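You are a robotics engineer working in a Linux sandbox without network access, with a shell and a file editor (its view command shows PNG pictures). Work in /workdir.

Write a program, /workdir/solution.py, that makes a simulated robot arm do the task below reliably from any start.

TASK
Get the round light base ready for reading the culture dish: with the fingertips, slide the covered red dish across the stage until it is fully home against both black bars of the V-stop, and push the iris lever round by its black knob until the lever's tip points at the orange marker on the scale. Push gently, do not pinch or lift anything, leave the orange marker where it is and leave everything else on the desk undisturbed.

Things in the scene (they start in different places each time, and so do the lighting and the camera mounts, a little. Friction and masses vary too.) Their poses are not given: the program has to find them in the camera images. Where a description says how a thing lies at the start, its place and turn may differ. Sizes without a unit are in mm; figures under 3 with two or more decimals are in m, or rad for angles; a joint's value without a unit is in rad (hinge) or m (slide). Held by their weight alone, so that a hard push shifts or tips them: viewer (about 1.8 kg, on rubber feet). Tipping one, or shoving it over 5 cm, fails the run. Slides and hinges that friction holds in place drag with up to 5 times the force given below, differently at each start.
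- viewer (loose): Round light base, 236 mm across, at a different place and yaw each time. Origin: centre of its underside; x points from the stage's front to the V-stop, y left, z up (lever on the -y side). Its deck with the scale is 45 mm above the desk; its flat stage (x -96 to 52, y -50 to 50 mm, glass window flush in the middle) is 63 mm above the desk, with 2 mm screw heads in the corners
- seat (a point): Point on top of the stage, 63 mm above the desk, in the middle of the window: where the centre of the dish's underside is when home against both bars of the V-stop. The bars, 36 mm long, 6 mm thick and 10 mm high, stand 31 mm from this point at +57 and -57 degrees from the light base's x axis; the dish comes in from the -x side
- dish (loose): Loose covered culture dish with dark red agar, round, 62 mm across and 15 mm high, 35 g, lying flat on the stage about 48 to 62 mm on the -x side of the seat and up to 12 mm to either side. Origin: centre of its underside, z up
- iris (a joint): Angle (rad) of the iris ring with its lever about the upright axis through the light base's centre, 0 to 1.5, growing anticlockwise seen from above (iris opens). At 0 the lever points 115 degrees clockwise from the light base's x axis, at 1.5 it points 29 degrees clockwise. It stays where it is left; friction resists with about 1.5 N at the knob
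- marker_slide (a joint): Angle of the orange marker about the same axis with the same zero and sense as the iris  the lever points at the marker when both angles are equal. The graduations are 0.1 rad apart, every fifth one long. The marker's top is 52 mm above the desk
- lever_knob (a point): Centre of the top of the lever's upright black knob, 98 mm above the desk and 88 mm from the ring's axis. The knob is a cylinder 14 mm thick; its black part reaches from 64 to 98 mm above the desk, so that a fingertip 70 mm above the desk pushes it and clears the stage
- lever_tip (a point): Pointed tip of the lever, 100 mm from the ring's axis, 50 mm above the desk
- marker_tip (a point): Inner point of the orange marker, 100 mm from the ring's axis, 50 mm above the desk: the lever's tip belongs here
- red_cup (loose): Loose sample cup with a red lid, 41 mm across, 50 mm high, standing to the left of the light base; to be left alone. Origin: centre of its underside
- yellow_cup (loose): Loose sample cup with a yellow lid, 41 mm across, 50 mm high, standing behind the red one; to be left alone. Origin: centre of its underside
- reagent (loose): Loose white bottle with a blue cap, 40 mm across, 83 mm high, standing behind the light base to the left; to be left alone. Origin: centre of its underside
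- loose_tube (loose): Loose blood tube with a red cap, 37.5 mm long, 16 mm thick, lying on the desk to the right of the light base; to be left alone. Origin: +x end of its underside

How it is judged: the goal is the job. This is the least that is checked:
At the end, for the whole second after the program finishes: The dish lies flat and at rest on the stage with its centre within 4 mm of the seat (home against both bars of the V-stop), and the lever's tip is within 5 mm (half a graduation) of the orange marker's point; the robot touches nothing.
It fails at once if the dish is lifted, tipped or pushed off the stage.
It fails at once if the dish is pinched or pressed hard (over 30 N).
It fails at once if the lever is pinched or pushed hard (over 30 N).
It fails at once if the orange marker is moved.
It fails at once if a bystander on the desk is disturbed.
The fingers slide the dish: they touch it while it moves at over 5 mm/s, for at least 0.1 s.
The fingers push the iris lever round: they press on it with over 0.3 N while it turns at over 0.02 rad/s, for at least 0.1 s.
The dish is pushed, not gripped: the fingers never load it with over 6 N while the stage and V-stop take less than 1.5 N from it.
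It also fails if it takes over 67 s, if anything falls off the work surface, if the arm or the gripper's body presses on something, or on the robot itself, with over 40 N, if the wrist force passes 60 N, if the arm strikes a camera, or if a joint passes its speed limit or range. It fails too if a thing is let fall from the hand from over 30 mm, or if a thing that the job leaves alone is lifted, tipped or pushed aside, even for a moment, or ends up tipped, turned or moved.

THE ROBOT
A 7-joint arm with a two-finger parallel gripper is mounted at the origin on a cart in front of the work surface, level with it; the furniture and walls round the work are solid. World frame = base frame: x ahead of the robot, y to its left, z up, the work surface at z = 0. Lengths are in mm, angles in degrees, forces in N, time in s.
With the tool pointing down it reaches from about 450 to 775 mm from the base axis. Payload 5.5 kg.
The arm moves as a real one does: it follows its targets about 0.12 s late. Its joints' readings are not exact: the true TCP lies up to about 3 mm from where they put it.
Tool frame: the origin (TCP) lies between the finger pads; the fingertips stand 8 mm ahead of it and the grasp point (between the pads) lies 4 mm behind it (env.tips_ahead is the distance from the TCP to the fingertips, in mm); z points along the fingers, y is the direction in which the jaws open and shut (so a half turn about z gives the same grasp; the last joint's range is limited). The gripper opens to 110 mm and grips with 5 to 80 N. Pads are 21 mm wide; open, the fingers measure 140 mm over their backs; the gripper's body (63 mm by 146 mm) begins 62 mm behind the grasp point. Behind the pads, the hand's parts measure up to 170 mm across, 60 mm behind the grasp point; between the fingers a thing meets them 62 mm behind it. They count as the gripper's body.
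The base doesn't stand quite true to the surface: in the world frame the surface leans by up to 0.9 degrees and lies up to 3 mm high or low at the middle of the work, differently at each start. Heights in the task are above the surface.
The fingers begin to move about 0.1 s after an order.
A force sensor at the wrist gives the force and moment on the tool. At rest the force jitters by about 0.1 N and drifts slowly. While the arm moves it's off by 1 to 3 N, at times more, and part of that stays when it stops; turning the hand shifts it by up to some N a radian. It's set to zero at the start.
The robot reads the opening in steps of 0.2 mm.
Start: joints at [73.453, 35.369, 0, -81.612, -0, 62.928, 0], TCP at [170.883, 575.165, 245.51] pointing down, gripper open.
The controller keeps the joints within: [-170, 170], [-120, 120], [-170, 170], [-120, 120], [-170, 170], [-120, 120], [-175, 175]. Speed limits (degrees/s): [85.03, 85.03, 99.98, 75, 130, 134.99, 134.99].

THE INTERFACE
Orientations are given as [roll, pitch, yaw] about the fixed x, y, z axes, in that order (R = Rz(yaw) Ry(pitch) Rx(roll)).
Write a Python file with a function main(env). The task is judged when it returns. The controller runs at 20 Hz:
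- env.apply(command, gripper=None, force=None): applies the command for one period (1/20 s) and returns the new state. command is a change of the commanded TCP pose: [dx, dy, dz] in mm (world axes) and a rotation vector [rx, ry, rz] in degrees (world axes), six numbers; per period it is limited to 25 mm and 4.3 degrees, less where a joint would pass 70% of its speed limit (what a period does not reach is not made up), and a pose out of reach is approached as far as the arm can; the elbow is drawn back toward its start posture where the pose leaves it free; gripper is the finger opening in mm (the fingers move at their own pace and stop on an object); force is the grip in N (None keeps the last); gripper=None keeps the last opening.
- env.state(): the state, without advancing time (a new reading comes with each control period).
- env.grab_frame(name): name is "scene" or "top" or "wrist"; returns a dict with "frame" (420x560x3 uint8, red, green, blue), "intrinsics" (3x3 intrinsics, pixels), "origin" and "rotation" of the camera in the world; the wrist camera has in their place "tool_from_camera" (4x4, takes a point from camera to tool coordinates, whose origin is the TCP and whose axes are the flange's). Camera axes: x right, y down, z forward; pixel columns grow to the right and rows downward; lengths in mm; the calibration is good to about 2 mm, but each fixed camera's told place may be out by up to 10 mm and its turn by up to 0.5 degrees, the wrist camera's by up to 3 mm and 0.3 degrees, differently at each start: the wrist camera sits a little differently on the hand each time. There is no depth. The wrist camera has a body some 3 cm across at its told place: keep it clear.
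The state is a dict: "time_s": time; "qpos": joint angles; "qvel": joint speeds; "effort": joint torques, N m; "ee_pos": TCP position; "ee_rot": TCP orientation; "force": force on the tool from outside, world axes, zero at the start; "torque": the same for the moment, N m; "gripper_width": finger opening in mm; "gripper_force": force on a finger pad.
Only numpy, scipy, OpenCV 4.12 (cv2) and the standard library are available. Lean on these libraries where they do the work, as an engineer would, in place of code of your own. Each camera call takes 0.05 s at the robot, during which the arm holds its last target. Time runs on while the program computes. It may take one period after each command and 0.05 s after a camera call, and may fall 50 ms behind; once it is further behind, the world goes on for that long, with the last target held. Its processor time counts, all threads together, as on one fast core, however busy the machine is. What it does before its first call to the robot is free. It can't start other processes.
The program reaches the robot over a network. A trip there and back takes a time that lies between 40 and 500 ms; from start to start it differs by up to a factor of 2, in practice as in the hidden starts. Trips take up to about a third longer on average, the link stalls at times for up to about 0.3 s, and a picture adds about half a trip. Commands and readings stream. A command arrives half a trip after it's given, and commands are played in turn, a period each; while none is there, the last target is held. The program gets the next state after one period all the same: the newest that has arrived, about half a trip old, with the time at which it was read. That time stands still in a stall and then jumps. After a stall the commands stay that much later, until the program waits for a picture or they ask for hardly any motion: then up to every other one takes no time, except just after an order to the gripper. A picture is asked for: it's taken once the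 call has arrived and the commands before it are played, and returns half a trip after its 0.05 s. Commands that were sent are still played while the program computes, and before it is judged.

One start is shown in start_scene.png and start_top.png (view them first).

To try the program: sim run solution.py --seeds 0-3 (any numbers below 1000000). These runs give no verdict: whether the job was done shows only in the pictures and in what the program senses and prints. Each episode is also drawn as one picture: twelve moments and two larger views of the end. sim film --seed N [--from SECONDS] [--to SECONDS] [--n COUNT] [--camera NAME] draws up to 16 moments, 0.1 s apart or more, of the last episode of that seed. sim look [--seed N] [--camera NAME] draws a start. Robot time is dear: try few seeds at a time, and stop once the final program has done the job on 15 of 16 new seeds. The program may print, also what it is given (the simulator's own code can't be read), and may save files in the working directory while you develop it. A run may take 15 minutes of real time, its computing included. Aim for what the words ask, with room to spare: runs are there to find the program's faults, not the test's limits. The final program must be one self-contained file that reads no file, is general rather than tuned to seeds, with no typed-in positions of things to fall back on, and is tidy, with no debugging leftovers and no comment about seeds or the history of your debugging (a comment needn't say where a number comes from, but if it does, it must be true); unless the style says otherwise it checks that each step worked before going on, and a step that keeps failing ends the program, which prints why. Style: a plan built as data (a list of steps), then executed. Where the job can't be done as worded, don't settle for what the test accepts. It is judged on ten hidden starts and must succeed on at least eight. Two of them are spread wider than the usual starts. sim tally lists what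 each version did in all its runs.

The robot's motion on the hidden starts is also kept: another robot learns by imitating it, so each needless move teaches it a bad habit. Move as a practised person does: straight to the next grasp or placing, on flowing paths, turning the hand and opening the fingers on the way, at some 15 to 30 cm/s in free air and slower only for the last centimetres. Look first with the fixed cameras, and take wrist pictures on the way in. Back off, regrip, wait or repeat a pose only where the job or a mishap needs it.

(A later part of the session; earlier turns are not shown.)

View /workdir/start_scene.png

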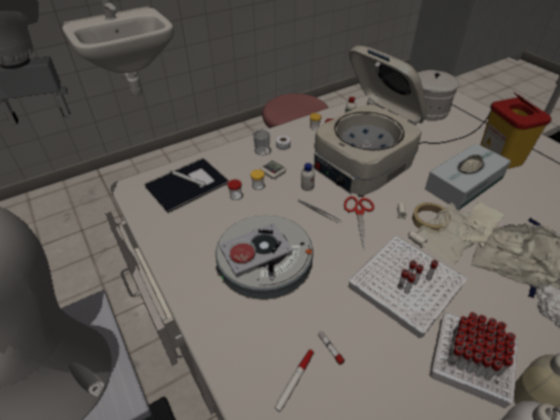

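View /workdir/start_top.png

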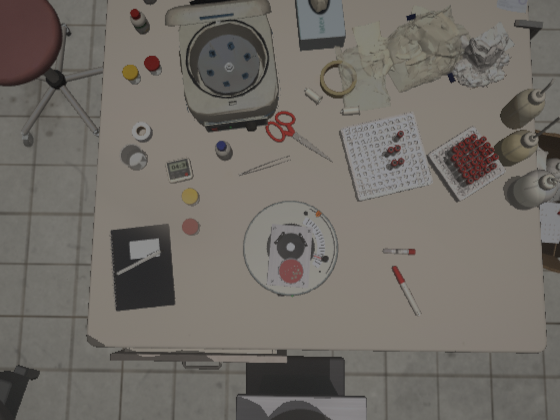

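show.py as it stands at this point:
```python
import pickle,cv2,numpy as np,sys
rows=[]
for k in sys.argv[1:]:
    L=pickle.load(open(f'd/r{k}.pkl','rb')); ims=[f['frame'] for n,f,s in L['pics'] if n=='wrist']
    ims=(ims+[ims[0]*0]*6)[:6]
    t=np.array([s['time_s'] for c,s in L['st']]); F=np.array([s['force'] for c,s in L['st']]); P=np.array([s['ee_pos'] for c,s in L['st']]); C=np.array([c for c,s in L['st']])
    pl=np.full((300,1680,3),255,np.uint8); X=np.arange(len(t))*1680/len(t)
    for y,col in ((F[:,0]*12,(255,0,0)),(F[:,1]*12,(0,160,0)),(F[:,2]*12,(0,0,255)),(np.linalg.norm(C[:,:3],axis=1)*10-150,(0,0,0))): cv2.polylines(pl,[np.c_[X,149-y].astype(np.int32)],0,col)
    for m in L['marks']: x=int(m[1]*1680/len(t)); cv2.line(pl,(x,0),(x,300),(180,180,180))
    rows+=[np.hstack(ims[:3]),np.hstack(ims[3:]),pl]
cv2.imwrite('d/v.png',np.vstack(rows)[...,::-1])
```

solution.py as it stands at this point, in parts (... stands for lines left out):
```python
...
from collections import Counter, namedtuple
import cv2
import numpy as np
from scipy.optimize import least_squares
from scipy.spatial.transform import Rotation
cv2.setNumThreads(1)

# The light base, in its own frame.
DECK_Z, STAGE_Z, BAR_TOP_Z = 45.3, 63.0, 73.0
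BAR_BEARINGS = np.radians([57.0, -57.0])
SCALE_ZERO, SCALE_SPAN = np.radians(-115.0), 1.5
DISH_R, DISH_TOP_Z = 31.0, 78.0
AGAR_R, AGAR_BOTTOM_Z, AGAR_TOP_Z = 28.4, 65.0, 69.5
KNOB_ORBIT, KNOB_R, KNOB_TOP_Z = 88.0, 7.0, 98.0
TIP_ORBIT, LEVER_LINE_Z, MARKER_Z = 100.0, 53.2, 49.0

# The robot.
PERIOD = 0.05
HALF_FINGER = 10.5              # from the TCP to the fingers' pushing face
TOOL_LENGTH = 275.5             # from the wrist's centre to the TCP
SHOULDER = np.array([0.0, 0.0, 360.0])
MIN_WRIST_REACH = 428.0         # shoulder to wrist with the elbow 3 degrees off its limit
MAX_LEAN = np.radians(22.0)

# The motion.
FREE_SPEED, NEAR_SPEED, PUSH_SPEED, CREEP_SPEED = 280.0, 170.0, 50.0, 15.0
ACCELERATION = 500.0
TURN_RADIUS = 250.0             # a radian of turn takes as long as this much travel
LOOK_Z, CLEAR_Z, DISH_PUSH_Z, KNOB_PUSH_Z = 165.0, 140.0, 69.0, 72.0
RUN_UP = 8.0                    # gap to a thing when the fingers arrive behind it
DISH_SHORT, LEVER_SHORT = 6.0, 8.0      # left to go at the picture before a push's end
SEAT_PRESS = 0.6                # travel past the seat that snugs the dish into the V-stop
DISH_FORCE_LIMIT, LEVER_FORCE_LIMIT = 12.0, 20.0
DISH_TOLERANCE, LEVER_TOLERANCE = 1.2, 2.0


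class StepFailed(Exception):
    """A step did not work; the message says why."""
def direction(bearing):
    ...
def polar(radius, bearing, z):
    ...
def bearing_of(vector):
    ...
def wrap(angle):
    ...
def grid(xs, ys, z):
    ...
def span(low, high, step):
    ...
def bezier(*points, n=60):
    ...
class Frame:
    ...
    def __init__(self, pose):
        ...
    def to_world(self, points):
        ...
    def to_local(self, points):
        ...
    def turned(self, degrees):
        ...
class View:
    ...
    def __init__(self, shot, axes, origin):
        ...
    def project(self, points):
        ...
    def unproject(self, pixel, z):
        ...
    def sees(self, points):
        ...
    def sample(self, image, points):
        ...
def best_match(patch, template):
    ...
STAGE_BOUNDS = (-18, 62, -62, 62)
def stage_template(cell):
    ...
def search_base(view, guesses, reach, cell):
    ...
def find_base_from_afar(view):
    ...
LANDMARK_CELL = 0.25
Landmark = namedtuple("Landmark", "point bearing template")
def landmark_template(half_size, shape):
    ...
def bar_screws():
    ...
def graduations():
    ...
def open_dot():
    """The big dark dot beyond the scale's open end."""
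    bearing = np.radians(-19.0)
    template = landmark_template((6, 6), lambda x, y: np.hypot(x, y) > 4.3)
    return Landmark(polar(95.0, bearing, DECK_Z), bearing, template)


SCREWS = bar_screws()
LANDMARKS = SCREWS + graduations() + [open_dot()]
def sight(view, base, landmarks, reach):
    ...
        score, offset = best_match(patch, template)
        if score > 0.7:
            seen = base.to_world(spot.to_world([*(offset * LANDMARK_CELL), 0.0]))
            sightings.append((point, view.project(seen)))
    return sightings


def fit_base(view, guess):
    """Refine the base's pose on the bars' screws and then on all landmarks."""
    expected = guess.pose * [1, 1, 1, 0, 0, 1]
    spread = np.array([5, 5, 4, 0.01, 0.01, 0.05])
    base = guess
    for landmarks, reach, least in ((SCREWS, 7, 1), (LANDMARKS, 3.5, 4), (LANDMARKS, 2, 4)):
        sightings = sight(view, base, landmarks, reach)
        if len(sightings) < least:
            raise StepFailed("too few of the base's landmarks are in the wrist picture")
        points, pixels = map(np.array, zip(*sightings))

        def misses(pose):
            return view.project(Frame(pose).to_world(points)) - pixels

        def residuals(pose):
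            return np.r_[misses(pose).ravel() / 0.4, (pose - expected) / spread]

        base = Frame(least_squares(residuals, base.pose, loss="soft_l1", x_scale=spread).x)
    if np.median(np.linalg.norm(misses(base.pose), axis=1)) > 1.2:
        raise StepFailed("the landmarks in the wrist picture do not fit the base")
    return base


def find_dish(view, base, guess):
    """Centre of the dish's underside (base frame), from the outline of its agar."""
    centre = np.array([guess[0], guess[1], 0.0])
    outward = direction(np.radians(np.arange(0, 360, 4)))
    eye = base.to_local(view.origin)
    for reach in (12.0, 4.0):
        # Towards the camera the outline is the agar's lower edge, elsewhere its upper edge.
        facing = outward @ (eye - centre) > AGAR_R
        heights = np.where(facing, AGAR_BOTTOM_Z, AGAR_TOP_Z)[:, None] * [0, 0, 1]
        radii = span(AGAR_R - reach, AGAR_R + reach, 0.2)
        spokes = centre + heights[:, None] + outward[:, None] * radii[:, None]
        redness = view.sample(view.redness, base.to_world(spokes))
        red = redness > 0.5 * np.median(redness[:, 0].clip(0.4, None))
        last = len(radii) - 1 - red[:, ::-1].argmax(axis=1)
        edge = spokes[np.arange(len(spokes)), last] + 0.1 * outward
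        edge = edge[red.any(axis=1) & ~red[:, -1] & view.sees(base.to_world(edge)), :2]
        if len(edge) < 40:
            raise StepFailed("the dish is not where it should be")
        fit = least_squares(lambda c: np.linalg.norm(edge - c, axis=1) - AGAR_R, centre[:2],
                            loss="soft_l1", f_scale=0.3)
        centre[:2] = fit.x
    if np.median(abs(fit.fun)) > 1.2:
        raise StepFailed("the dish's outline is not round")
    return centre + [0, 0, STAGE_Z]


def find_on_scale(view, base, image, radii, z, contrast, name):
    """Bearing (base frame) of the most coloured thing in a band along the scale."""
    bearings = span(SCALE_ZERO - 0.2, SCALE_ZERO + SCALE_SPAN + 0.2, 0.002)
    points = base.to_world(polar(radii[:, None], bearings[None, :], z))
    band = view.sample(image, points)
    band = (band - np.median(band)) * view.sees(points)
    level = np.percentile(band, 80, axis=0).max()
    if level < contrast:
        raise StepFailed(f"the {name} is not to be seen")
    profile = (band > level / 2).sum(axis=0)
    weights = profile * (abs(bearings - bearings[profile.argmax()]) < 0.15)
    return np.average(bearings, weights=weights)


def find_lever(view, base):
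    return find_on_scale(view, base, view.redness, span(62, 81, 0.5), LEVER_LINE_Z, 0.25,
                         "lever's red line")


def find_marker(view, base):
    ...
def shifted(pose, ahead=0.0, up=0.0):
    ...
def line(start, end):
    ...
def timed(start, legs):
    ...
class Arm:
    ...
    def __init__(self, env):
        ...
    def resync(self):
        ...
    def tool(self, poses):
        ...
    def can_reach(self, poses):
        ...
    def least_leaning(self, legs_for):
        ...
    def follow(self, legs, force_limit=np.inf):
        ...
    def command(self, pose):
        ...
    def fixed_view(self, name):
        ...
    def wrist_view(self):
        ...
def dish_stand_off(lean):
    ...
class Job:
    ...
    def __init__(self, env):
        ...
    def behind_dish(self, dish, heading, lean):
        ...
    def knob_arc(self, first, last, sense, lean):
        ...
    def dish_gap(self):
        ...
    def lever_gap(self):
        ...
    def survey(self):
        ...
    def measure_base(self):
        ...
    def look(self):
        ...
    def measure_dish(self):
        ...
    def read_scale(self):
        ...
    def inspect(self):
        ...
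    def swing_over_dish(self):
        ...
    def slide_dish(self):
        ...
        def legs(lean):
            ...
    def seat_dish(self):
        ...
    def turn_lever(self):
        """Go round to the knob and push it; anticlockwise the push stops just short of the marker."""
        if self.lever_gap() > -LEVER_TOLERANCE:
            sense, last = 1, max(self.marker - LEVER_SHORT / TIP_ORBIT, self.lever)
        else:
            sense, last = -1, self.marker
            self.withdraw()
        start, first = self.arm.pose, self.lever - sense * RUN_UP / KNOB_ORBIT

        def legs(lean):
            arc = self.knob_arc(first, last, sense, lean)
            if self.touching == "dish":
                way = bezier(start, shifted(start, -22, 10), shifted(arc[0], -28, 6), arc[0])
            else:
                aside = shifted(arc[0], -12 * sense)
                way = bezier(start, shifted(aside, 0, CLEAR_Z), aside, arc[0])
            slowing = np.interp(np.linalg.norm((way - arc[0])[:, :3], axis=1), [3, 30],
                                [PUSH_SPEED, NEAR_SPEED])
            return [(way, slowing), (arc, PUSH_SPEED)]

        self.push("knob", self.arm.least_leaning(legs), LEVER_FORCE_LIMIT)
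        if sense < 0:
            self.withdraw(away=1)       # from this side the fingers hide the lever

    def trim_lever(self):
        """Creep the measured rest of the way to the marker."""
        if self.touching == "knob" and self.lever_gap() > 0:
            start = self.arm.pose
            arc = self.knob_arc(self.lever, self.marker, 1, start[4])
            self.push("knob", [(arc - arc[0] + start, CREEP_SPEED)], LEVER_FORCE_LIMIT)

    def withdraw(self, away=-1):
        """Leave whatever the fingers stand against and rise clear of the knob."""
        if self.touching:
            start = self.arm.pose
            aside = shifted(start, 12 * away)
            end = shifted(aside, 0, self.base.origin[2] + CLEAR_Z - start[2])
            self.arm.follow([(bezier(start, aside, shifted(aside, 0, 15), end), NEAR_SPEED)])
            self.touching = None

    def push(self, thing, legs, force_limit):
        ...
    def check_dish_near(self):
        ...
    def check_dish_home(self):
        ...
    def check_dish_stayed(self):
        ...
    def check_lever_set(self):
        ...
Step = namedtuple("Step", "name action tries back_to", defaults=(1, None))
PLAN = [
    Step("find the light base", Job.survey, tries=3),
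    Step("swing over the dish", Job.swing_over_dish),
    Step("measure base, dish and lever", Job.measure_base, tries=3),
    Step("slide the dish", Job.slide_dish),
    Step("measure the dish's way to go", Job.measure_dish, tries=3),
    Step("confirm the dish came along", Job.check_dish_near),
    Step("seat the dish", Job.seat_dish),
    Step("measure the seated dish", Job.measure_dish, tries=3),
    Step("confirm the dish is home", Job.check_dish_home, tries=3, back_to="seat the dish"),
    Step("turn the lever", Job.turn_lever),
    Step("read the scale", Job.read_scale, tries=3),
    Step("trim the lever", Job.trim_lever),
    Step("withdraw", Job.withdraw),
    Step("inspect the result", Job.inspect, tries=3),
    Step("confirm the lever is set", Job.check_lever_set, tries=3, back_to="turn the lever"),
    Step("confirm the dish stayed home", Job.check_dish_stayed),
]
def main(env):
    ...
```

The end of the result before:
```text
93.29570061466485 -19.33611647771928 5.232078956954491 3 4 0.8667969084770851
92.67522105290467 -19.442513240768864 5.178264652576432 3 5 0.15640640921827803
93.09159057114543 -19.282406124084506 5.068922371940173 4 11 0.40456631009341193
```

```bash
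cd /workdir; sed -i 's/np.radians(-19.0)/np.radians(-19.3)/; s/landmark_template((6, 6), lambda x, y: np.hypot(x, y) > 4.3)/landmark_template((7, 7), lambda x, y: np.hypot(x, y) > 5)/; s/polar(95.0, bearing/polar(93.0, bearing/' solution.py; cat solution.py devtail.py > dev.py; sim run dev.py --seeds 24; sim run dev.py --seeds 11;  sim run dev.py --seeds 13; python show.py 1; cp d/v.png d/v1.png; python show.py 2
```

View /workdir/d/v1.png

View /workdir/d/v.png

```text
seed 24: ran (13.75 s, 0.14 s of it while the program computed)
  peaks (forces smoothed over 0.04 s; joint_speed as a share of its limit): {'wrist_N': 1.79, 'joint_speed': 0.3}
  printed:
    find the lig t=0.3 [458.3 101.7   0. ] [0. 0. 0.] dish [-53.13   0.77] lev 2.007 mk 1.303 fe 0.0 lean -0 dF 0.0 0.0 err [ 0.01 -0.    0.  ] q4 0
    measure base t=3.6 [471.7  92.2  -0.2] [ 0.8 -0.8 -0.1] dish [-54.48   1.69] lev 0.384 mk 1.305 fe 0.0 lean 0 dF 0.8 -0.2 err [0. 0. 0.] q4 -116
    measure the  t=6.4 [471.5  92.6   0.6] [ 1.2 -0.9 -0.2] dish [-3.26  2.02] lev 0.384 mk 1.305 fe 2.3 lean 12 dF -0.0 0.2 err [-0.03 -0.   -0.01] q4 -117
    measure the  t=7.2 [471.4  92.6   0.6] [ 1.3 -0.9 -0.2] dish [ 0.35 -0.13] lev 0.384 mk 1.305 fe 2.0 lean 12 dF -1.2 0.1 err [-0.14  0.03 -0.02] q4 -117
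    read the sca t=10.5 [468.4  92.2   0.7] [ 0.4 -0.1  0.7] dish [ 0.35 -0.13] lev 1.221 mk 1.289 fe 2.0 lean 0 dF -1.4 -0.4 err [-0.16 -0.04 -0.06] q4 -117
    inspect the  t=12.4 [469.2  94.    1.7] [ 1.5 -0.3 -0.1] dish [ 0.3  -0.07] lev 1.290 mk 1.293 fe 2.0 lean 0 dF 1.0 0.4 err [ 0.01  0.01 -0.02] q4 -117
    Done: the dish is 0.3 mm from the seat, the lever's tip 0.3 mm from the marker.
    log 1
seed 24 drawn, picture: /workdir/pics/film_4_24.png
1 run
seed 11: ran (15.18 s, 0.16 s of it while the program computed)
  peaks (forces smoothed over 0.04 s; joint_speed as a share of its limit): {'wrist_N': 3.19, 'joint_speed': 0.25}
  printed:
    find the lig t=0.3 [477.2  -6.6   0. ] [  0.   0. -17.] dish [-58.44  11.73] lev 2.007 mk 1.141 fe 0.0 lean -0 dF 0.0 0.0 err [0.01 0.01 0.  ] q4 0
    measure base t=4.4 [488.1  -6.7  -3. ] [ -0.1  -0.1 -19.3] dish [-59.97  10.36] lev 0.477 mk 1.180 fe 0.0 lean -0 dF -1.3 -0.1 err [0. 0. 0.] q4 -117
    measure the  t=7.4 [488.4  -6.   -2. ] [ -0.1  -0.4 -19.2] dish [-8.2 -0.3] lev 0.477 mk 1.180 fe -2.4 lean 10 dF 0.0 0.1 err [-0.03  0.01 -0.  ] q4 -117
    measure the  t=8.5 [488.2  -5.7  -1.7] [  0.1  -0.2 -19.2] dish [ 0.51 -0.15] lev 0.477 mk 1.180 fe -2.6 lean 10 dF -1.0 0.2 err [-0.12  0.07 -0.02] q4 -117
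    read the sca t=11.6 [491.2  -6.8  -1.9] [  1.1  -0.9 -19.8] dish [ 0.51 -0.15] lev 1.088 mk 1.175 fe -2.6 lean 0 dF -1.3 -0.2 err [-0.07 -0.16 -0.01] q4 -117
    inspect the  t=13.8 [490.6  -8.2  -2. ] [  0.4  -0.5 -19.4] dish [ 0.45 -0.14] lev 1.177 mk 1.174 fe -2.6 lean 0 dF 2.0 -0.2 err [-0.01  0.02 -0.02] q4 -117
    Done: the dish is 0.5 mm from the seat, the lever's tip 0.4 mm from the marker.
    log 2
seed 11 drawn, picture: /workdir/pics/film_5_11.png
1 run
seed 13: ran (14.6 s, 0.25 s of it while the program computed)
  peaks (forces smoothed over 0.04 s; joint_speed as a share of its limit): {'wrist_N': 5.95, 'joint_speed': 0.25}
  printed:
    find the lig t=0.3 [563.8 150.3   0. ] [ 0.  0. -9.] dish [-60.97  10.45] lev 2.007 mk 1.377 fe 0.0 lean -0 dF 0.0 0.0 err [ 0.01 -0.   -0.  ] q4 0
    measure base t=3.9 [555.5 143.2   3. ] [  0.1   0.1 -10. ] dish [-61.32  10.83] lev 0.459 mk 1.395 fe 0.0 lean 0 dF 1.7 0.3 err [0. 0. 0.] q4 -99
    measure the  t=6.7 [555.1 144.    3.8] [ 0.3  0.3 -9.9] dish [-6.21 -0.94] lev 0.459 mk 1.395 fe -0.4 lean 0 dF 0.1 -0.4 err [-0.03  0.   -0.01] q4 -108
    measure the  t=7.7 [555.  144.2   4. ] [  0.4   0.3 -10. ] dish [ 0.18 -0.05] lev 0.459 mk 1.395 fe -0.9 lean 0 dF -5.3 3.0 err [-0.42  0.07 -0.07] q4 -108
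    read the sca t=11.1 [557.7 145.1   4.6] [  1.1   0.4 -10.1] dish [ 0.18 -0.05] lev 1.292 mk 1.391 fe -0.9 lean 0 dF 0.5 -3.3 err [-0.07 -0.13 -0.05] q4 -108
    inspect the  t=13.2 [558.3 145.1   4.8] [  0.9   0.3 -10.1] dish [ 0.28 -0.06] lev 1.391 mk 1.392 fe -0.9 lean 0 dF 1.0 0.4 err [ 0.    0.02 -0.01] q4 -108
    Done: the dish is 0.3 mm from the seat, the lever's tip 0.1 mm from the marker.
    log 3
seed 13 drawn, picture: /workdir/pics/film_6_13.png
1 run
```

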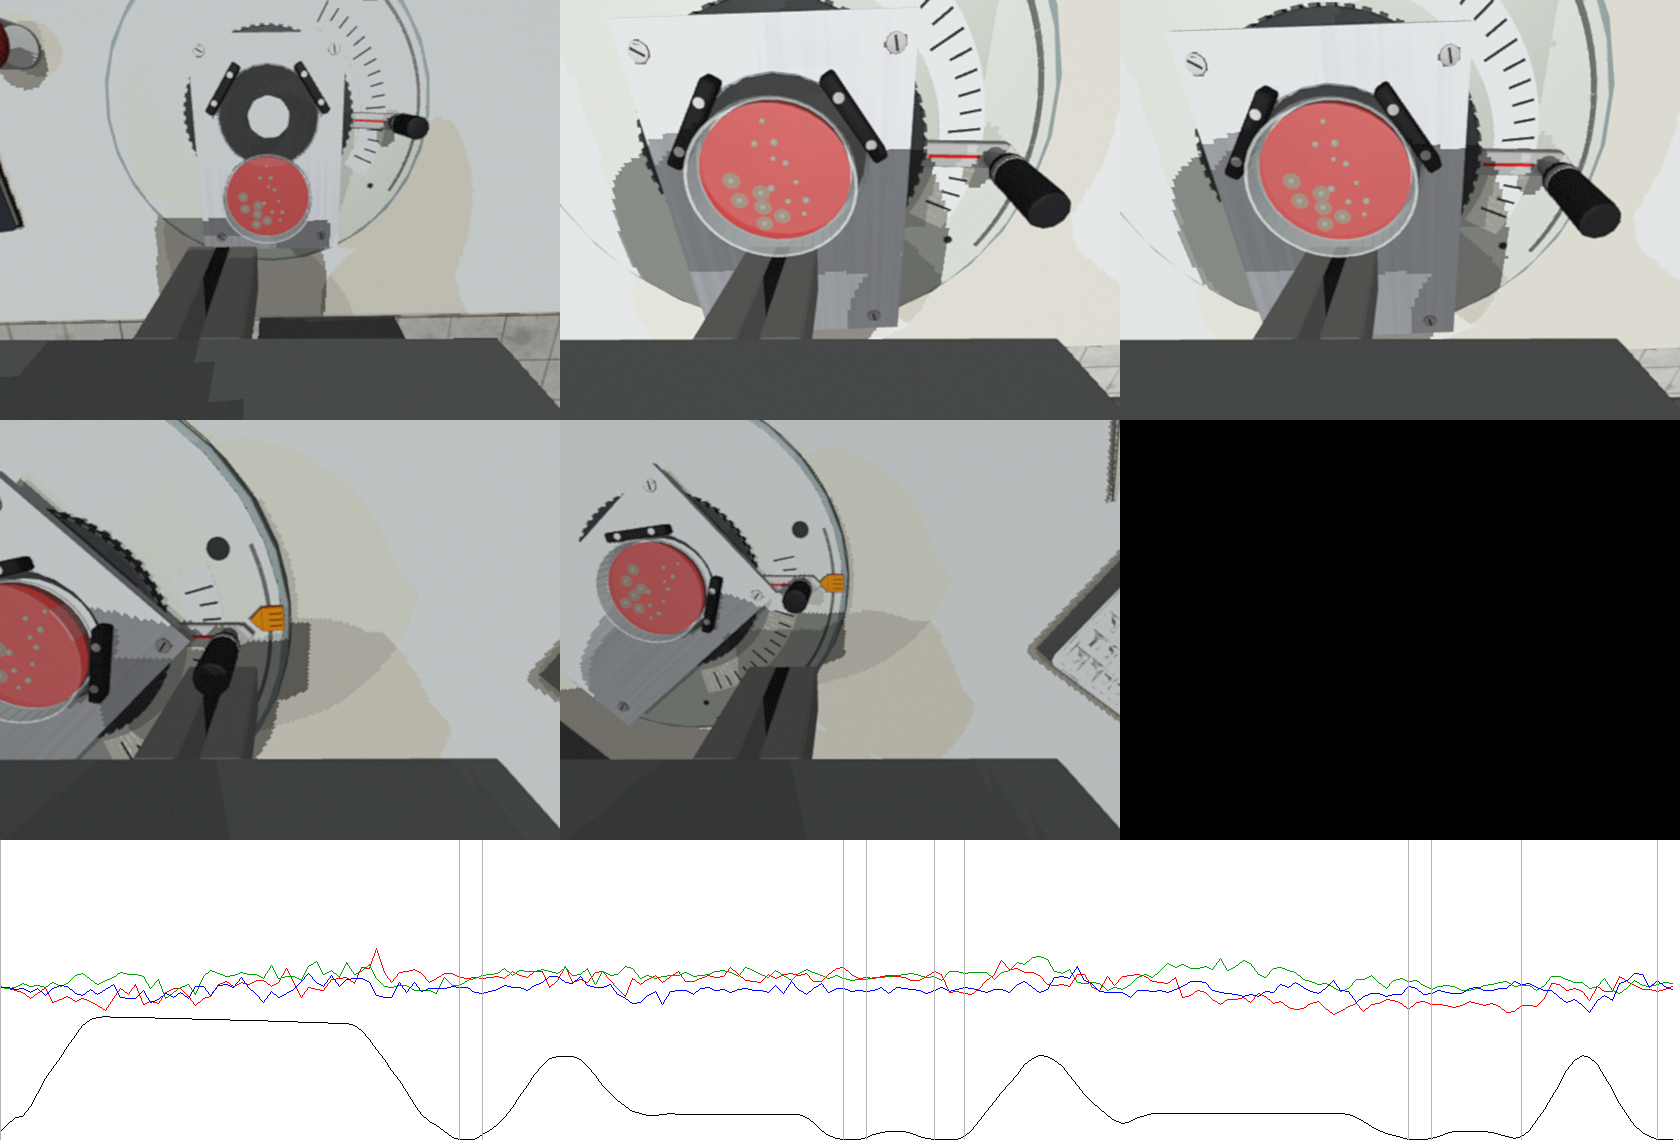

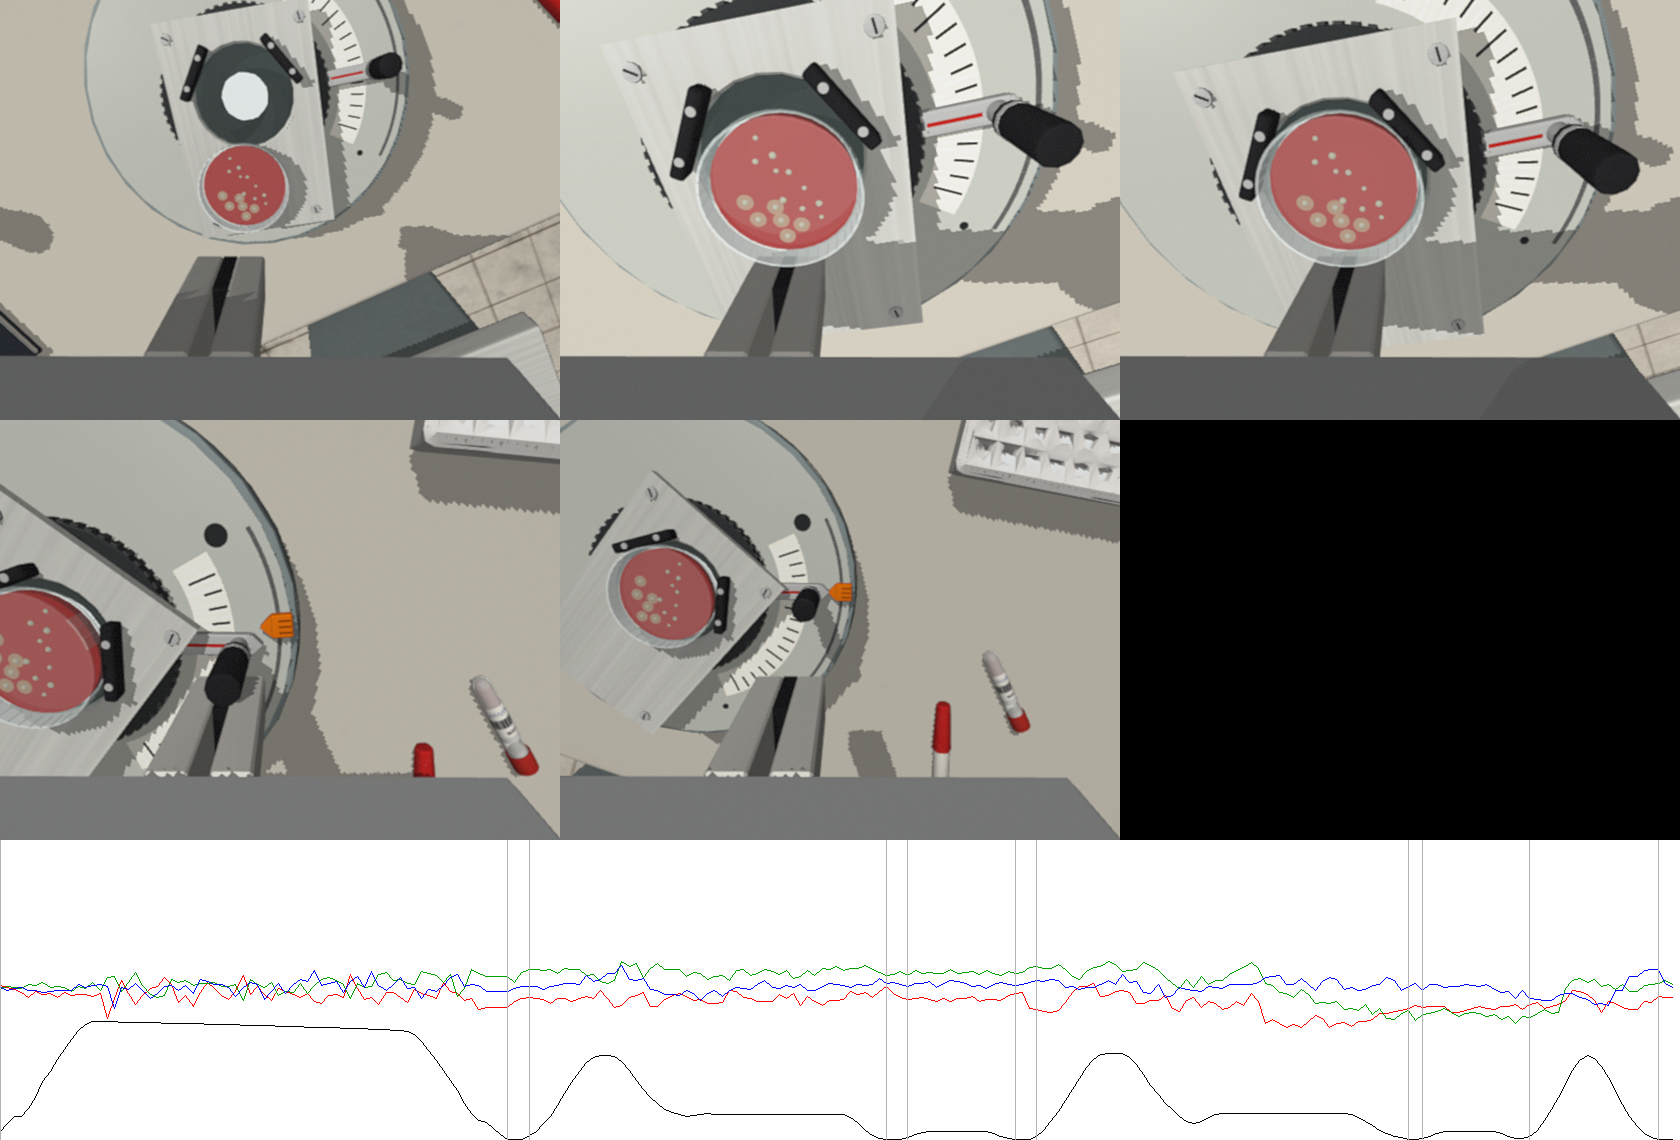

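```bash
cd /workdir; cat > rep.py <<'E'
import pickle,numpy as np,sys,glob
from solution import *
import solution as S
np.set_printoptions(precision=2,suppress=True,linewidth=190)
def views(k):
    L=pickle.load(open(f'd/r{k}.pkl','rb')); M=[m for m in L['marks'] if m[0].split()[0] in('measure','read','inspect')]
    out=[]
    for (n,f,s),m in zip(L['pics'][1:],M):
        R=Rotation.from_euler('xyz',s['ee_rot'],degrees=True).as_matrix(); T=f['tool_from_camera']
        v=View(f,R@T[:3,:3],s['ee_pos']+R@T[:3,3]); out.append((v,fit_base(v,Frame(m[2]))))
    return out
if __name__=='__main__':
  A=[views(k) for k in (1,2,3)]
  for zb,zt in ((65,69.5),(64,69.5),(64,69),(63.5,69),(64,68.5),(64,70)):
    S.AGAR_BOTTOM_Z,S.AGAR_TOP_Z=zb,zt
    print(zb,zt,*[find_dish(*a[i],[0,0])[:2] for i in (2,4) for a in A])
  for a in A:
    for v,b in a:
        bs=span(SCALE_ZERO-.2,SCALE_ZERO+1.7,.002); band=v.sample(v.redness,b.to_world(polar(span(62,82,.5)[:,None],bs[None],LEVER_LINE_Z))); band-=np.median(band)
        p=np.percentile(band,90,axis=0); i=p.argmax()
        print(len(sight(v,b,SCREWS,2)),len(sight(v,b,LANDMARKS,2)),'red80 %.2f red90 %.2f other %.2f len %.1f'%(np.percentile(band,80,axis=0).max(),p[i],p[abs(bs-bs[i])>.1].max(),(band[:,i]>p[i]/2).sum()*.5))
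E
python rep.py
```

```text
65 69.5 [ 0.36 -0.12] [ 0.5  -0.15] [ 0.18 -0.05] [ 0.3  -0.07] [ 0.44 -0.15] [ 0.27 -0.06]
64 69.5 [ 0.25 -0.08] [ 0.42 -0.09] [ 0.16 -0.03] [ 0.16 -0.02] [ 0.29 -0.1 ] [ 0.1  -0.01]
64 69 [ 0.07 -0.  ] [0.24 0.01] [0.07 0.04] [-0.06  0.08] [0.1  0.01] [-0.08 -0.01]
63.5 69 [0.   0.02] [0.19 0.03] [0.06 0.04] [-0.14  0.08] [0.02 0.03] [-0.18  0.02]
64 68.5 [-0.13  0.08] [0.08 0.1 ] [-0.02  0.14] [-0.23  0.12] [-0.08  0.11] [-0.25  0.05]
64 70 [ 0.45 -0.17] [ 0.59 -0.22] [ 0.27 -0.14] [ 0.32 -0.05] [ 0.49 -0.15] [ 0.26 -0.05]
4 19 red80 1.05 red90 1.10 other 0.04 len 20.5
4 14 red80 1.83 red90 1.86 other 0.04 len 20.5
4 15 red80 1.78 red90 1.86 other 0.04 len 20.0
2 6 red80 1.54 red90 1.60 other 0.07 len 9.0
4 15 red80 0.92 red90 0.97 other 0.03 len 12.0
4 16 red80 0.98 red90 1.01 other 0.03 len 20.5
4 13 red80 1.83 red90 1.86 other 0.03 len 20.0
4 15 red80 1.74 red90 1.81 other 0.03 len 20.5
2 8 red80 1.46 red90 1.50 other 0.02 len 17.0
4 16 red80 1.06 red90 1.11 other 0.02 len 11.0
4 15 red80 0.84 red90 0.85 other 0.03 len 20.0
4 15 red80 1.04 red90 1.06 other 0.03 len 20.5
3 15 red80 1.06 red90 1.08 other 0.03 len 20.5
3 9 red80 1.13 red90 1.14 other 0.02 len 13.5
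4 18 red80 0.88 red90 0.91 other 0.01 len 17.0
```

```bash
cd /workdir; python - <<'E'
s=open('solution.py').read()
def rep(a,b):
    global s
    assert s.count(a)==1,a
    s=s.replace(a,b)
rep("28.4, 65.0, 69.5","28.4, 64.0, 69.0")
rep("SEAT_PRESS = 0.6 ","SEAT_PRESS = 0.4 ")
rep("np.percentile(band, 80, axis=0)","np.percentile(band, 88, axis=0)")
rep("span(62, 81, 0.5), LEVER_LINE_Z, 0.25","span(62, 82, 0.5), LEVER_LINE_Z, 0.25")
a=s.index("def fit_base("); b=s.index("def find_dish(")
s=s[:a]+'''def fit_base(view, guess):
    """Refine the base's pose on the bars' screws and then on all landmarks."""
    expected = guess.pose * [1, 1, 1, 0, 0, 1]
    spread = np.array([5, 5, 4, 0.01, 0.01, 0.05])

    def misses(pose, sightings):
        points, pixels = map(np.array, zip(*sightings))
        return view.project(Frame(pose).to_world(points)) - pixels

    def residuals(pose, sightings):
        return np.r_[misses(pose, sightings).ravel() / 0.4, (pose - expected) / spread]

    base = guess
    for landmarks, reach in ((SCREWS, 9), (LANDMARKS, 3.5), (LANDMARKS, 2)):
        sightings = sight(view, base, landmarks, reach)
        if sightings:
            fit = least_squares(residuals, base.pose, loss="soft_l1", x_scale=spread, args=(sightings,))
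            base = Frame(fit.x)
    if len(sightings) < 3:
        raise StepFailed("too few of the base's landmarks are in the wrist picture")
    if np.median(np.linalg.norm(misses(base.pose, sightings), axis=1)) > 1.2:
        raise StepFailed("the landmarks in the wrist picture do not fit the base")
    return base


'''+s[b:]
open('solution.py','w').write(s)
E
cat > sweep.py <<'E'
import numpy as np
from solution import *
rng=np.random.default_rng(0)
class Env:
    tips_ahead=8.
    def state(s): return dict(ee_pos=np.array([170.88,575.17,245.5]),ee_rot=np.array([180,0.09,-106.55]),force=np.zeros(3),qvel=np.zeros(7))
    def apply(s,c,gripper=None):
        s.mx=max(getattr(s,'mx',0),np.linalg.norm(c[:3])); s.mr=max(getattr(s,'mr',0),np.linalg.norm(c[3:])); return s.state()
# finger block in tool frame
zz=np.linspace(8,-45,12); pts=np.array([[x,y*(15+(8-z)*.13),z] for z in zz for x,y in [(-10.5,t) for t in np.linspace(-1,1,21)]+[(10.5,t) for t in np.linspace(-1,1,21)]+[(t,s) for t in np.linspace(-10.5,10.5,9) for s in(-1,1)]])
out=[];fails=0
for it in range(300):
    e=Env(); j=Job(e); j.base=Frame([rng.uniform(440,620),rng.uniform(-130,240),0,0,0,np.radians(rng.uniform(-32,32))])
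    j.dish=np.array([rng.uniform(-65,-46),rng.uniform(-15,15),63]); j.lever=SCALE_ZERO+rng.uniform(0,.7); j.marker=SCALE_ZERO+rng.uniform(.75,1.5)
    log=[]; c=j.arm.command
    def cmd(p): log.append(p); c(p)
    j.arm.command=cmd
    def clear(poses,centre,r,top):
        m=99
        for p in poses:
            pos,R=j.arm.tool(p); q=j.base.to_local(pos+R.apply(pts)); m=min(m,np.maximum(np.linalg.norm(q[:,:2]-centre[:2],axis=1)-r,q[:,2]-top).min())
        return m
    try:
        j.swing_over_dish(); a=len(log); j.slide_dish(); b=len(log); lean=j.arm.pose[4]
        d0=j.dish; j.dish=-6*direction(bearing_of(-d0)); j.seat_dish(); c0=len(log); j.turn_lever(); l2=j.arm.pose[4]
    except StepFailed as f: fails+=1; print(j.base.pose.round(2),f); continue
    L=np.array(log); kn=polar(88.,j.lever,0)
    desc=[p for p in L[a:b] if p[2]>69.3]; way=[p for p in L[c0:] if abs(p[2]-72)>.2 and p[2]>69.5]
    pos,R=j.arm.tool(L); reach=np.linalg.norm(pos-R.apply([0,0,TOOL_LENGTH])-SHOULDER,axis=1).min()
    out.append([clear(desc,d0,31,78),clear(L[a:c0],kn,7,98),clear(way,np.zeros(2),31,78),clear(way,kn,7,98),np.degrees(lean),np.degrees(l2),reach,e.mx,e.mr,len(L)/20])
np.set_printoptions(precision=1,suppress=True); o=np.array(out); print(fails); print(o.min(0)); print(o.max(0))
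E
python sweep.py; python rep.py | tail -15 | cut -c1-6 | tr '\n' ,
```

```text
[444.03 101.98   0.     0.     0.    -0.54] the light base stands too close to the robot
1
[  3.9  40.    1.8   7.    0.    0.  428.1   9.8   1.3   7.2]
[  6.   81.8   2.2  10.7  20.6  20.6 564.1  13.8   3.1  11.2]
4 19 r,4 14 r,4 15 r,2 6 re,4 15 r,4 16 r,4 13 r,4 15 r,2 8 re,4 16 r,4 15 r,4 15 r,3 15 r,3 9 re,4 18 r,
```

```bash
cd /workdir; sed -i 's/MAX_LEAN = np.radians(22.0)/MAX_LEAN = np.radians(26.0)/' solution.py; (cat solution.py devtail.py; echo "LEVER_SHORT=-9.0") > dev.py; sim run dev.py --seeds 17; python show.py 4
```

View /workdir/d/v.png

```text
seed 17: ran (16.86 s, 0.39 s of it while the program computed)
  peaks (forces smoothed over 0.04 s; joint_speed as a share of its limit): {'wrist_N': 3.45, 'joint_speed': 0.34}
  printed:
    find the lig t=0.3 [494.6 128.1   0. ] [ 0.  0. -6.] dish [-59.7  -2.6] lev 2.007 mk 0.822 fe 0.0 lean -0 dF 0.0 0.0 err [-0. -0. -0.] q4 0
    measure base t=3.8 [508.1 122.1   3.9] [ 0.4 -0.3 -5.9] dish [-59.61  -2.79] lev 0.381 mk 0.821 fe 0.0 lean -0 dF 1.6 0.2 err [0. 0. 0.] q4 -113
    measure the  t=6.7 [508.1 123.2   4.9] [ 0.9 -0.3 -5.8] dish [-4.35 -0.44] lev 0.381 mk 0.821 fe 1.5 lean 3 dF -0.4 -0.2 err [-0.01 -0.02 -0.  ] q4 -117
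    measure the  t=7.6 [508.  123.4   5.2] [ 1.  -0.3 -5.9] dish [0.11 0.07] lev 0.381 mk 0.821 fe 1.0 lean 3 dF -3.1 0.9 err [-0.3  -0.   -0.05] q4 -117
    read the sca t=10.5 [508.2 124.    4.4] [ 0.5 -0.3 -5.7] dish [0.11 0.07] lev 0.903 mk 0.811 fe 1.0 lean 0 dF 1.6 -0.8 err [-0.17  0.03 -0.05] q4 -117
    inspect the  t=11.8 [508.7 124.4   5. ] [ 1.1 -0.3 -5.9] dish [0.01 0.06] lev 0.904 mk 0.810 fe 1.0 lean 0 dF 1.1 -0.2 err [ 0.01  0.01 -0.03] q4 -117
    Could not confirm the lever is set: the lever's tip is -9.4 mm from the marker. Trying again.
    read the sca t=15.1 [508.  124.7   5.3] [ 1.2  0.1 -5.9] dish [0.01 0.06] lev 0.818 mk 0.810 fe 1.0 lean 0 dF 0.3 -0.2 err [ 0.01 -0.01 -0.02] q4 -117
    inspect the  t=15.5 [508.1 124.7   5. ] [ 1.1  0.1 -5.9] dish [0.21 0.03] lev 0.818 mk 0.810 fe 1.0 lean 0 dF 0.2 0.1 err [-0.    0.01 -0.  ] q4 -117
    Done: the dish is 0.2 mm from the seat, the lever's tip 0.8 mm from the marker.
    log 4
seed 17 drawn, picture: /workdir/pics/film_7_17.png
1 run
```

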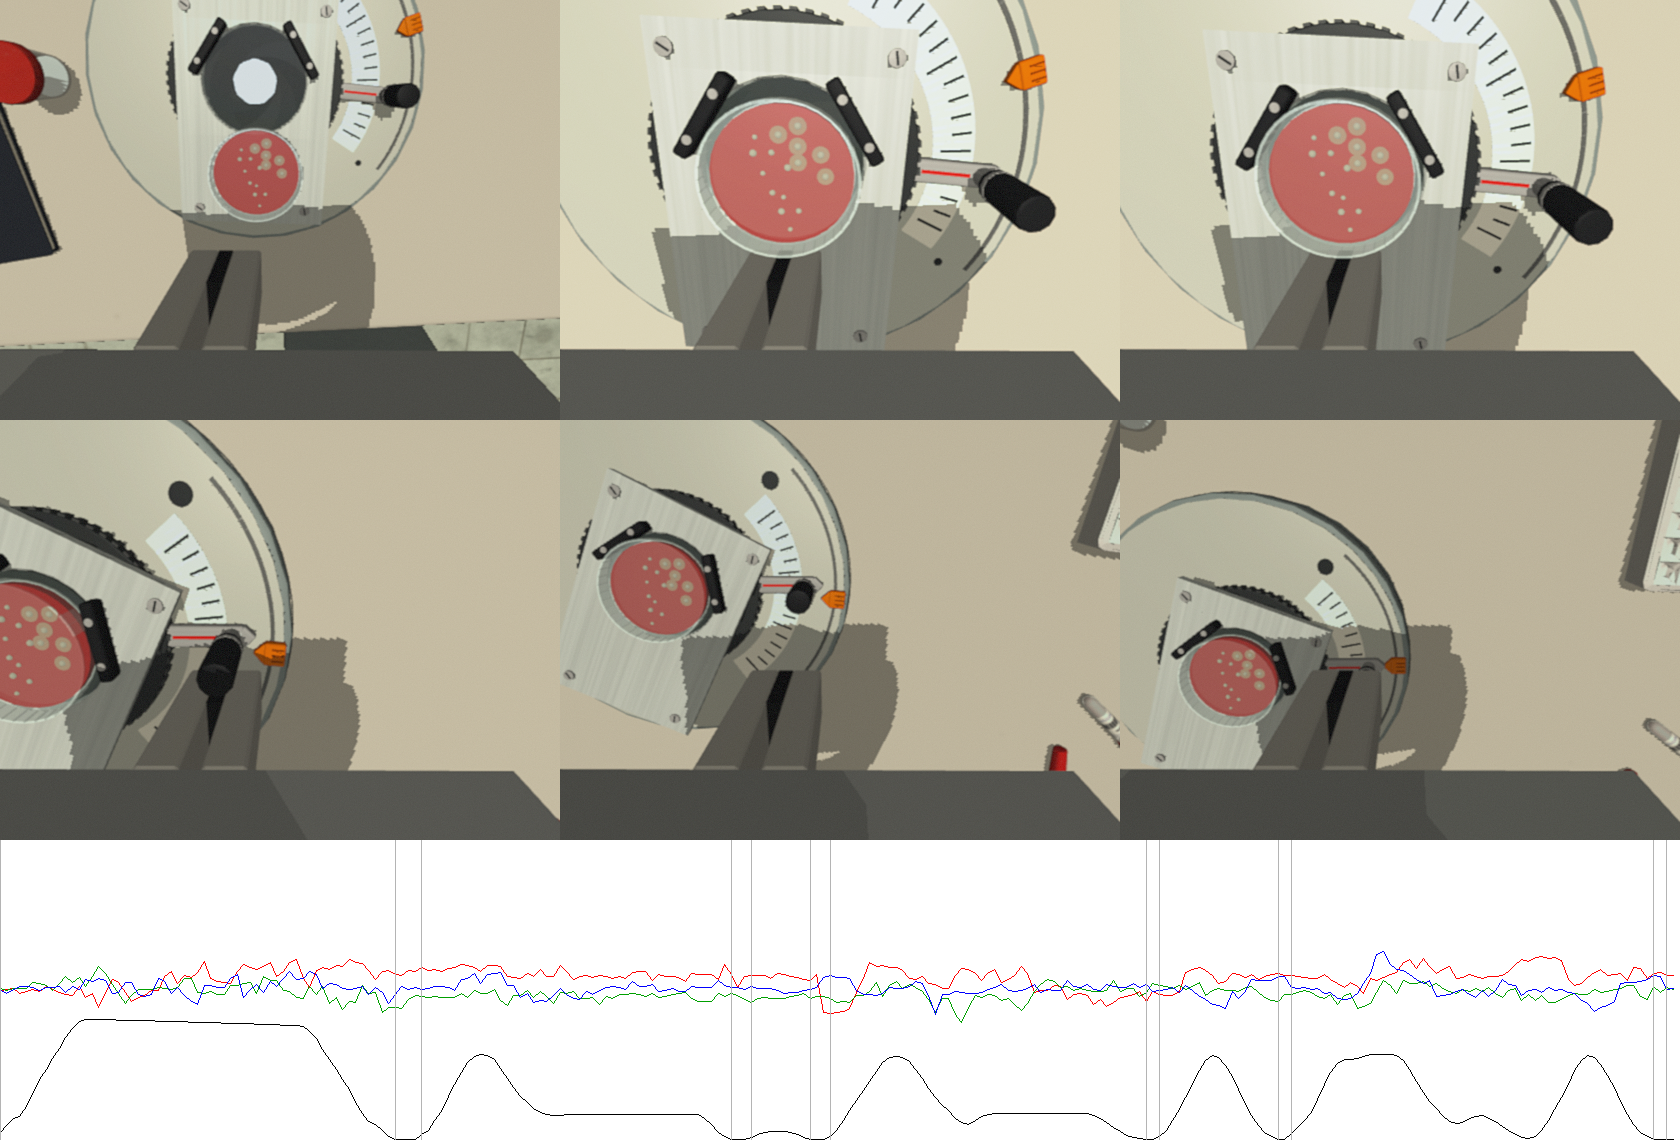

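```bash
cd /workdir; python - <<'E'
s=open('solution.py').read()
def rep(a,b):
    global s
    assert s.count(a)==1,a
    s=s.replace(a,b)
rep("= 165.0, 140.0","= 185.0, 140.0")
rep("if len(edge) < 40:","if len(edge) < 30:")
rep('''loss="soft_l1", f_scale=0.3)''','''loss="cauchy", f_scale=reach / 12)''')
rep('''    if np.median(abs(fit.fun)) > 1.2:''','''    if np.sum(abs(fit.fun) < 1.0) < 30:''')
rep('''        self.push("knob", self.arm.least_leaning(legs), LEVER_FORCE_LIMIT)
        if sense < 0:
            self.withdraw(away=1)       # from this side the fingers hide the lever
''','''        side = "knob" if sense > 0 else "knob's far side"
        self.push(side, self.arm.least_leaning(legs), LEVER_FORCE_LIMIT)
        if sense < 0:
            self.withdraw()             # from this side the fingers hide the lever
''')
a=s.index("    def withdraw("); b=s.index("    def push(")
s=s[:a]+'''    def withdraw(self):
        """Leave whatever the fingers stand against and rise to where the lever is in view."""
        if self.touching:
            start = self.arm.pose
            aside = shifted(start, 12 if self.touching == "knob's far side" else -12)
            rise = self.base.origin[2] + CLEAR_Z - start[2]
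            path = bezier(start, aside, shifted(aside, 0, 0.6 * rise), shifted(start, -12, rise))
            self.arm.follow([(path, NEAR_SPEED)])
            self.touching = None

'''+s[b:]
open('solution.py','w').write(s)
E
cat > occ.py <<'E'
from rep import *
for k in (1,2,3,4):
    A=views(k); v,b=A[0]; d=find_dish(v,b,[-56,4]); red=v.redness.copy(); u,w=v.project(b.to_world(d)).astype(int); o=[]
    for up in (-30,-15,0,10):
        v.redness=red.copy(); v.redness[w-up:,u-65:u+15]=0
        try:o.append((find_dish(v,b,d+[3,-3,0])-d)[:2])
        except StepFailed as e:o.append(str(e))
    print(d,*o,'|',find_dish(*A[2],[0,0]),find_dish(*A[4],[0,0]))
E
python occ.py; python sweep.py; sed -n 1,50p solution.py; awk 'length>104' solution.py
```

```text
[-54.65   1.73  63.  ] [ 0.03 -0.04] [ 0.06 -0.1 ] [ 0.06 -0.15] [ 0.13 -0.27] | [ 0.07 -0.   63.  ] [-0.05  0.08 63.  ]
[-60.15  10.46  63.  ] [-0.06  0.03] [-0.1   0.08] [-0.1   0.07] [-0.1   0.09] | [ 0.24  0.01 63.  ] [ 0.13 -0.01 63.  ]
[-61.46  10.9   63.  ] [ 0.12 -0.04] [ 0.14 -0.15] [ 0.17 -0.2 ] [ 0.14 -0.24] | [ 0.07  0.03 63.  ] [-0.1 -0.  63. ]
[-59.56  -2.79  63.  ] [ 0.07 -0.04] [ 0.09 -0.05] [ 0.08 -0.15] [ 0.09 -0.18] | [ 0.1   0.06 63.  ] [ 0.01  0.06 63.  ]
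[444.03 101.98   0.     0.     0.    -0.54] the light base stands too close to the robot
1
[  3.8  40.    1.8   7.    0.    0.  428.1   9.8   1.3   7.3]
[  5.8  81.8   2.2  10.7  20.6  20.6 564.1  13.8   3.1  11.2]
"""Slide the culture dish home and turn the iris lever to the orange marker.

The closed fingers are used as one flat pusher. The top camera finds the light base; the wrist
camera measures it on the way in and again just before the end of each push, so that the last
millimetres are measured between things that are seen in the same picture.
Lengths are in mm, forces in N and angles in radians.
"""
from collections import Counter, namedtuple

import cv2
import numpy as np
from scipy.optimize import least_squares
from scipy.spatial.transform import Rotation

cv2.setNumThreads(1)

# The light base, in its own frame.
DECK_Z, STAGE_Z, BAR_TOP_Z = 45.3, 63.0, 73.0
BAR_BEARINGS = np.radians([57.0, -57.0])
SCALE_ZERO, SCALE_SPAN = np.radians(-115.0), 1.5
DISH_R, DISH_TOP_Z = 31.0, 78.0
AGAR_R, AGAR_BOTTOM_Z, AGAR_TOP_Z = 28.4, 64.0, 69.0
KNOB_ORBIT, KNOB_R, KNOB_TOP_Z = 88.0, 7.0, 98.0
TIP_ORBIT, LEVER_LINE_Z, MARKER_Z = 100.0, 53.2, 49.0

# The robot.
PERIOD = 0.05
HALF_FINGER = 10.5              # from the TCP to the fingers' pushing face
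TOOL_LENGTH = 275.5             # from the wrist's centre to the TCP
SHOULDER = np.array([0.0, 0.0, 360.0])
MIN_WRIST_REACH = 428.0         # shoulder to wrist with the elbow 3 degrees off its limit
MAX_LEAN = np.radians(26.0)

# The motion.
FREE_SPEED, NEAR_SPEED, PUSH_SPEED, CREEP_SPEED = 280.0, 170.0, 50.0, 15.0
ACCELERATION = 500.0
TURN_RADIUS = 250.0             # a radian of turn takes as long as this much travel
LOOK_Z, CLEAR_Z, DISH_PUSH_Z, KNOB_PUSH_Z = 185.0, 140.0, 69.0, 72.0
RUN_UP = 8.0                    # gap to a thing when the fingers arrive behind it
DISH_SHORT, LEVER_SHORT = 6.0, 8.0      # left to go at the picture before a push's end
SEAT_PRESS = 0.4                # travel past the seat that snugs the dish into the V-stop
DISH_FORCE_LIMIT, LEVER_FORCE_LIMIT = 12.0, 20.0
DISH_TOLERANCE, LEVER_TOLERANCE = 1.2, 2.0


class StepFailed(Exception):
    """A step did not work; the message says why."""


# ---------------------------------------------------------------- geometry
```

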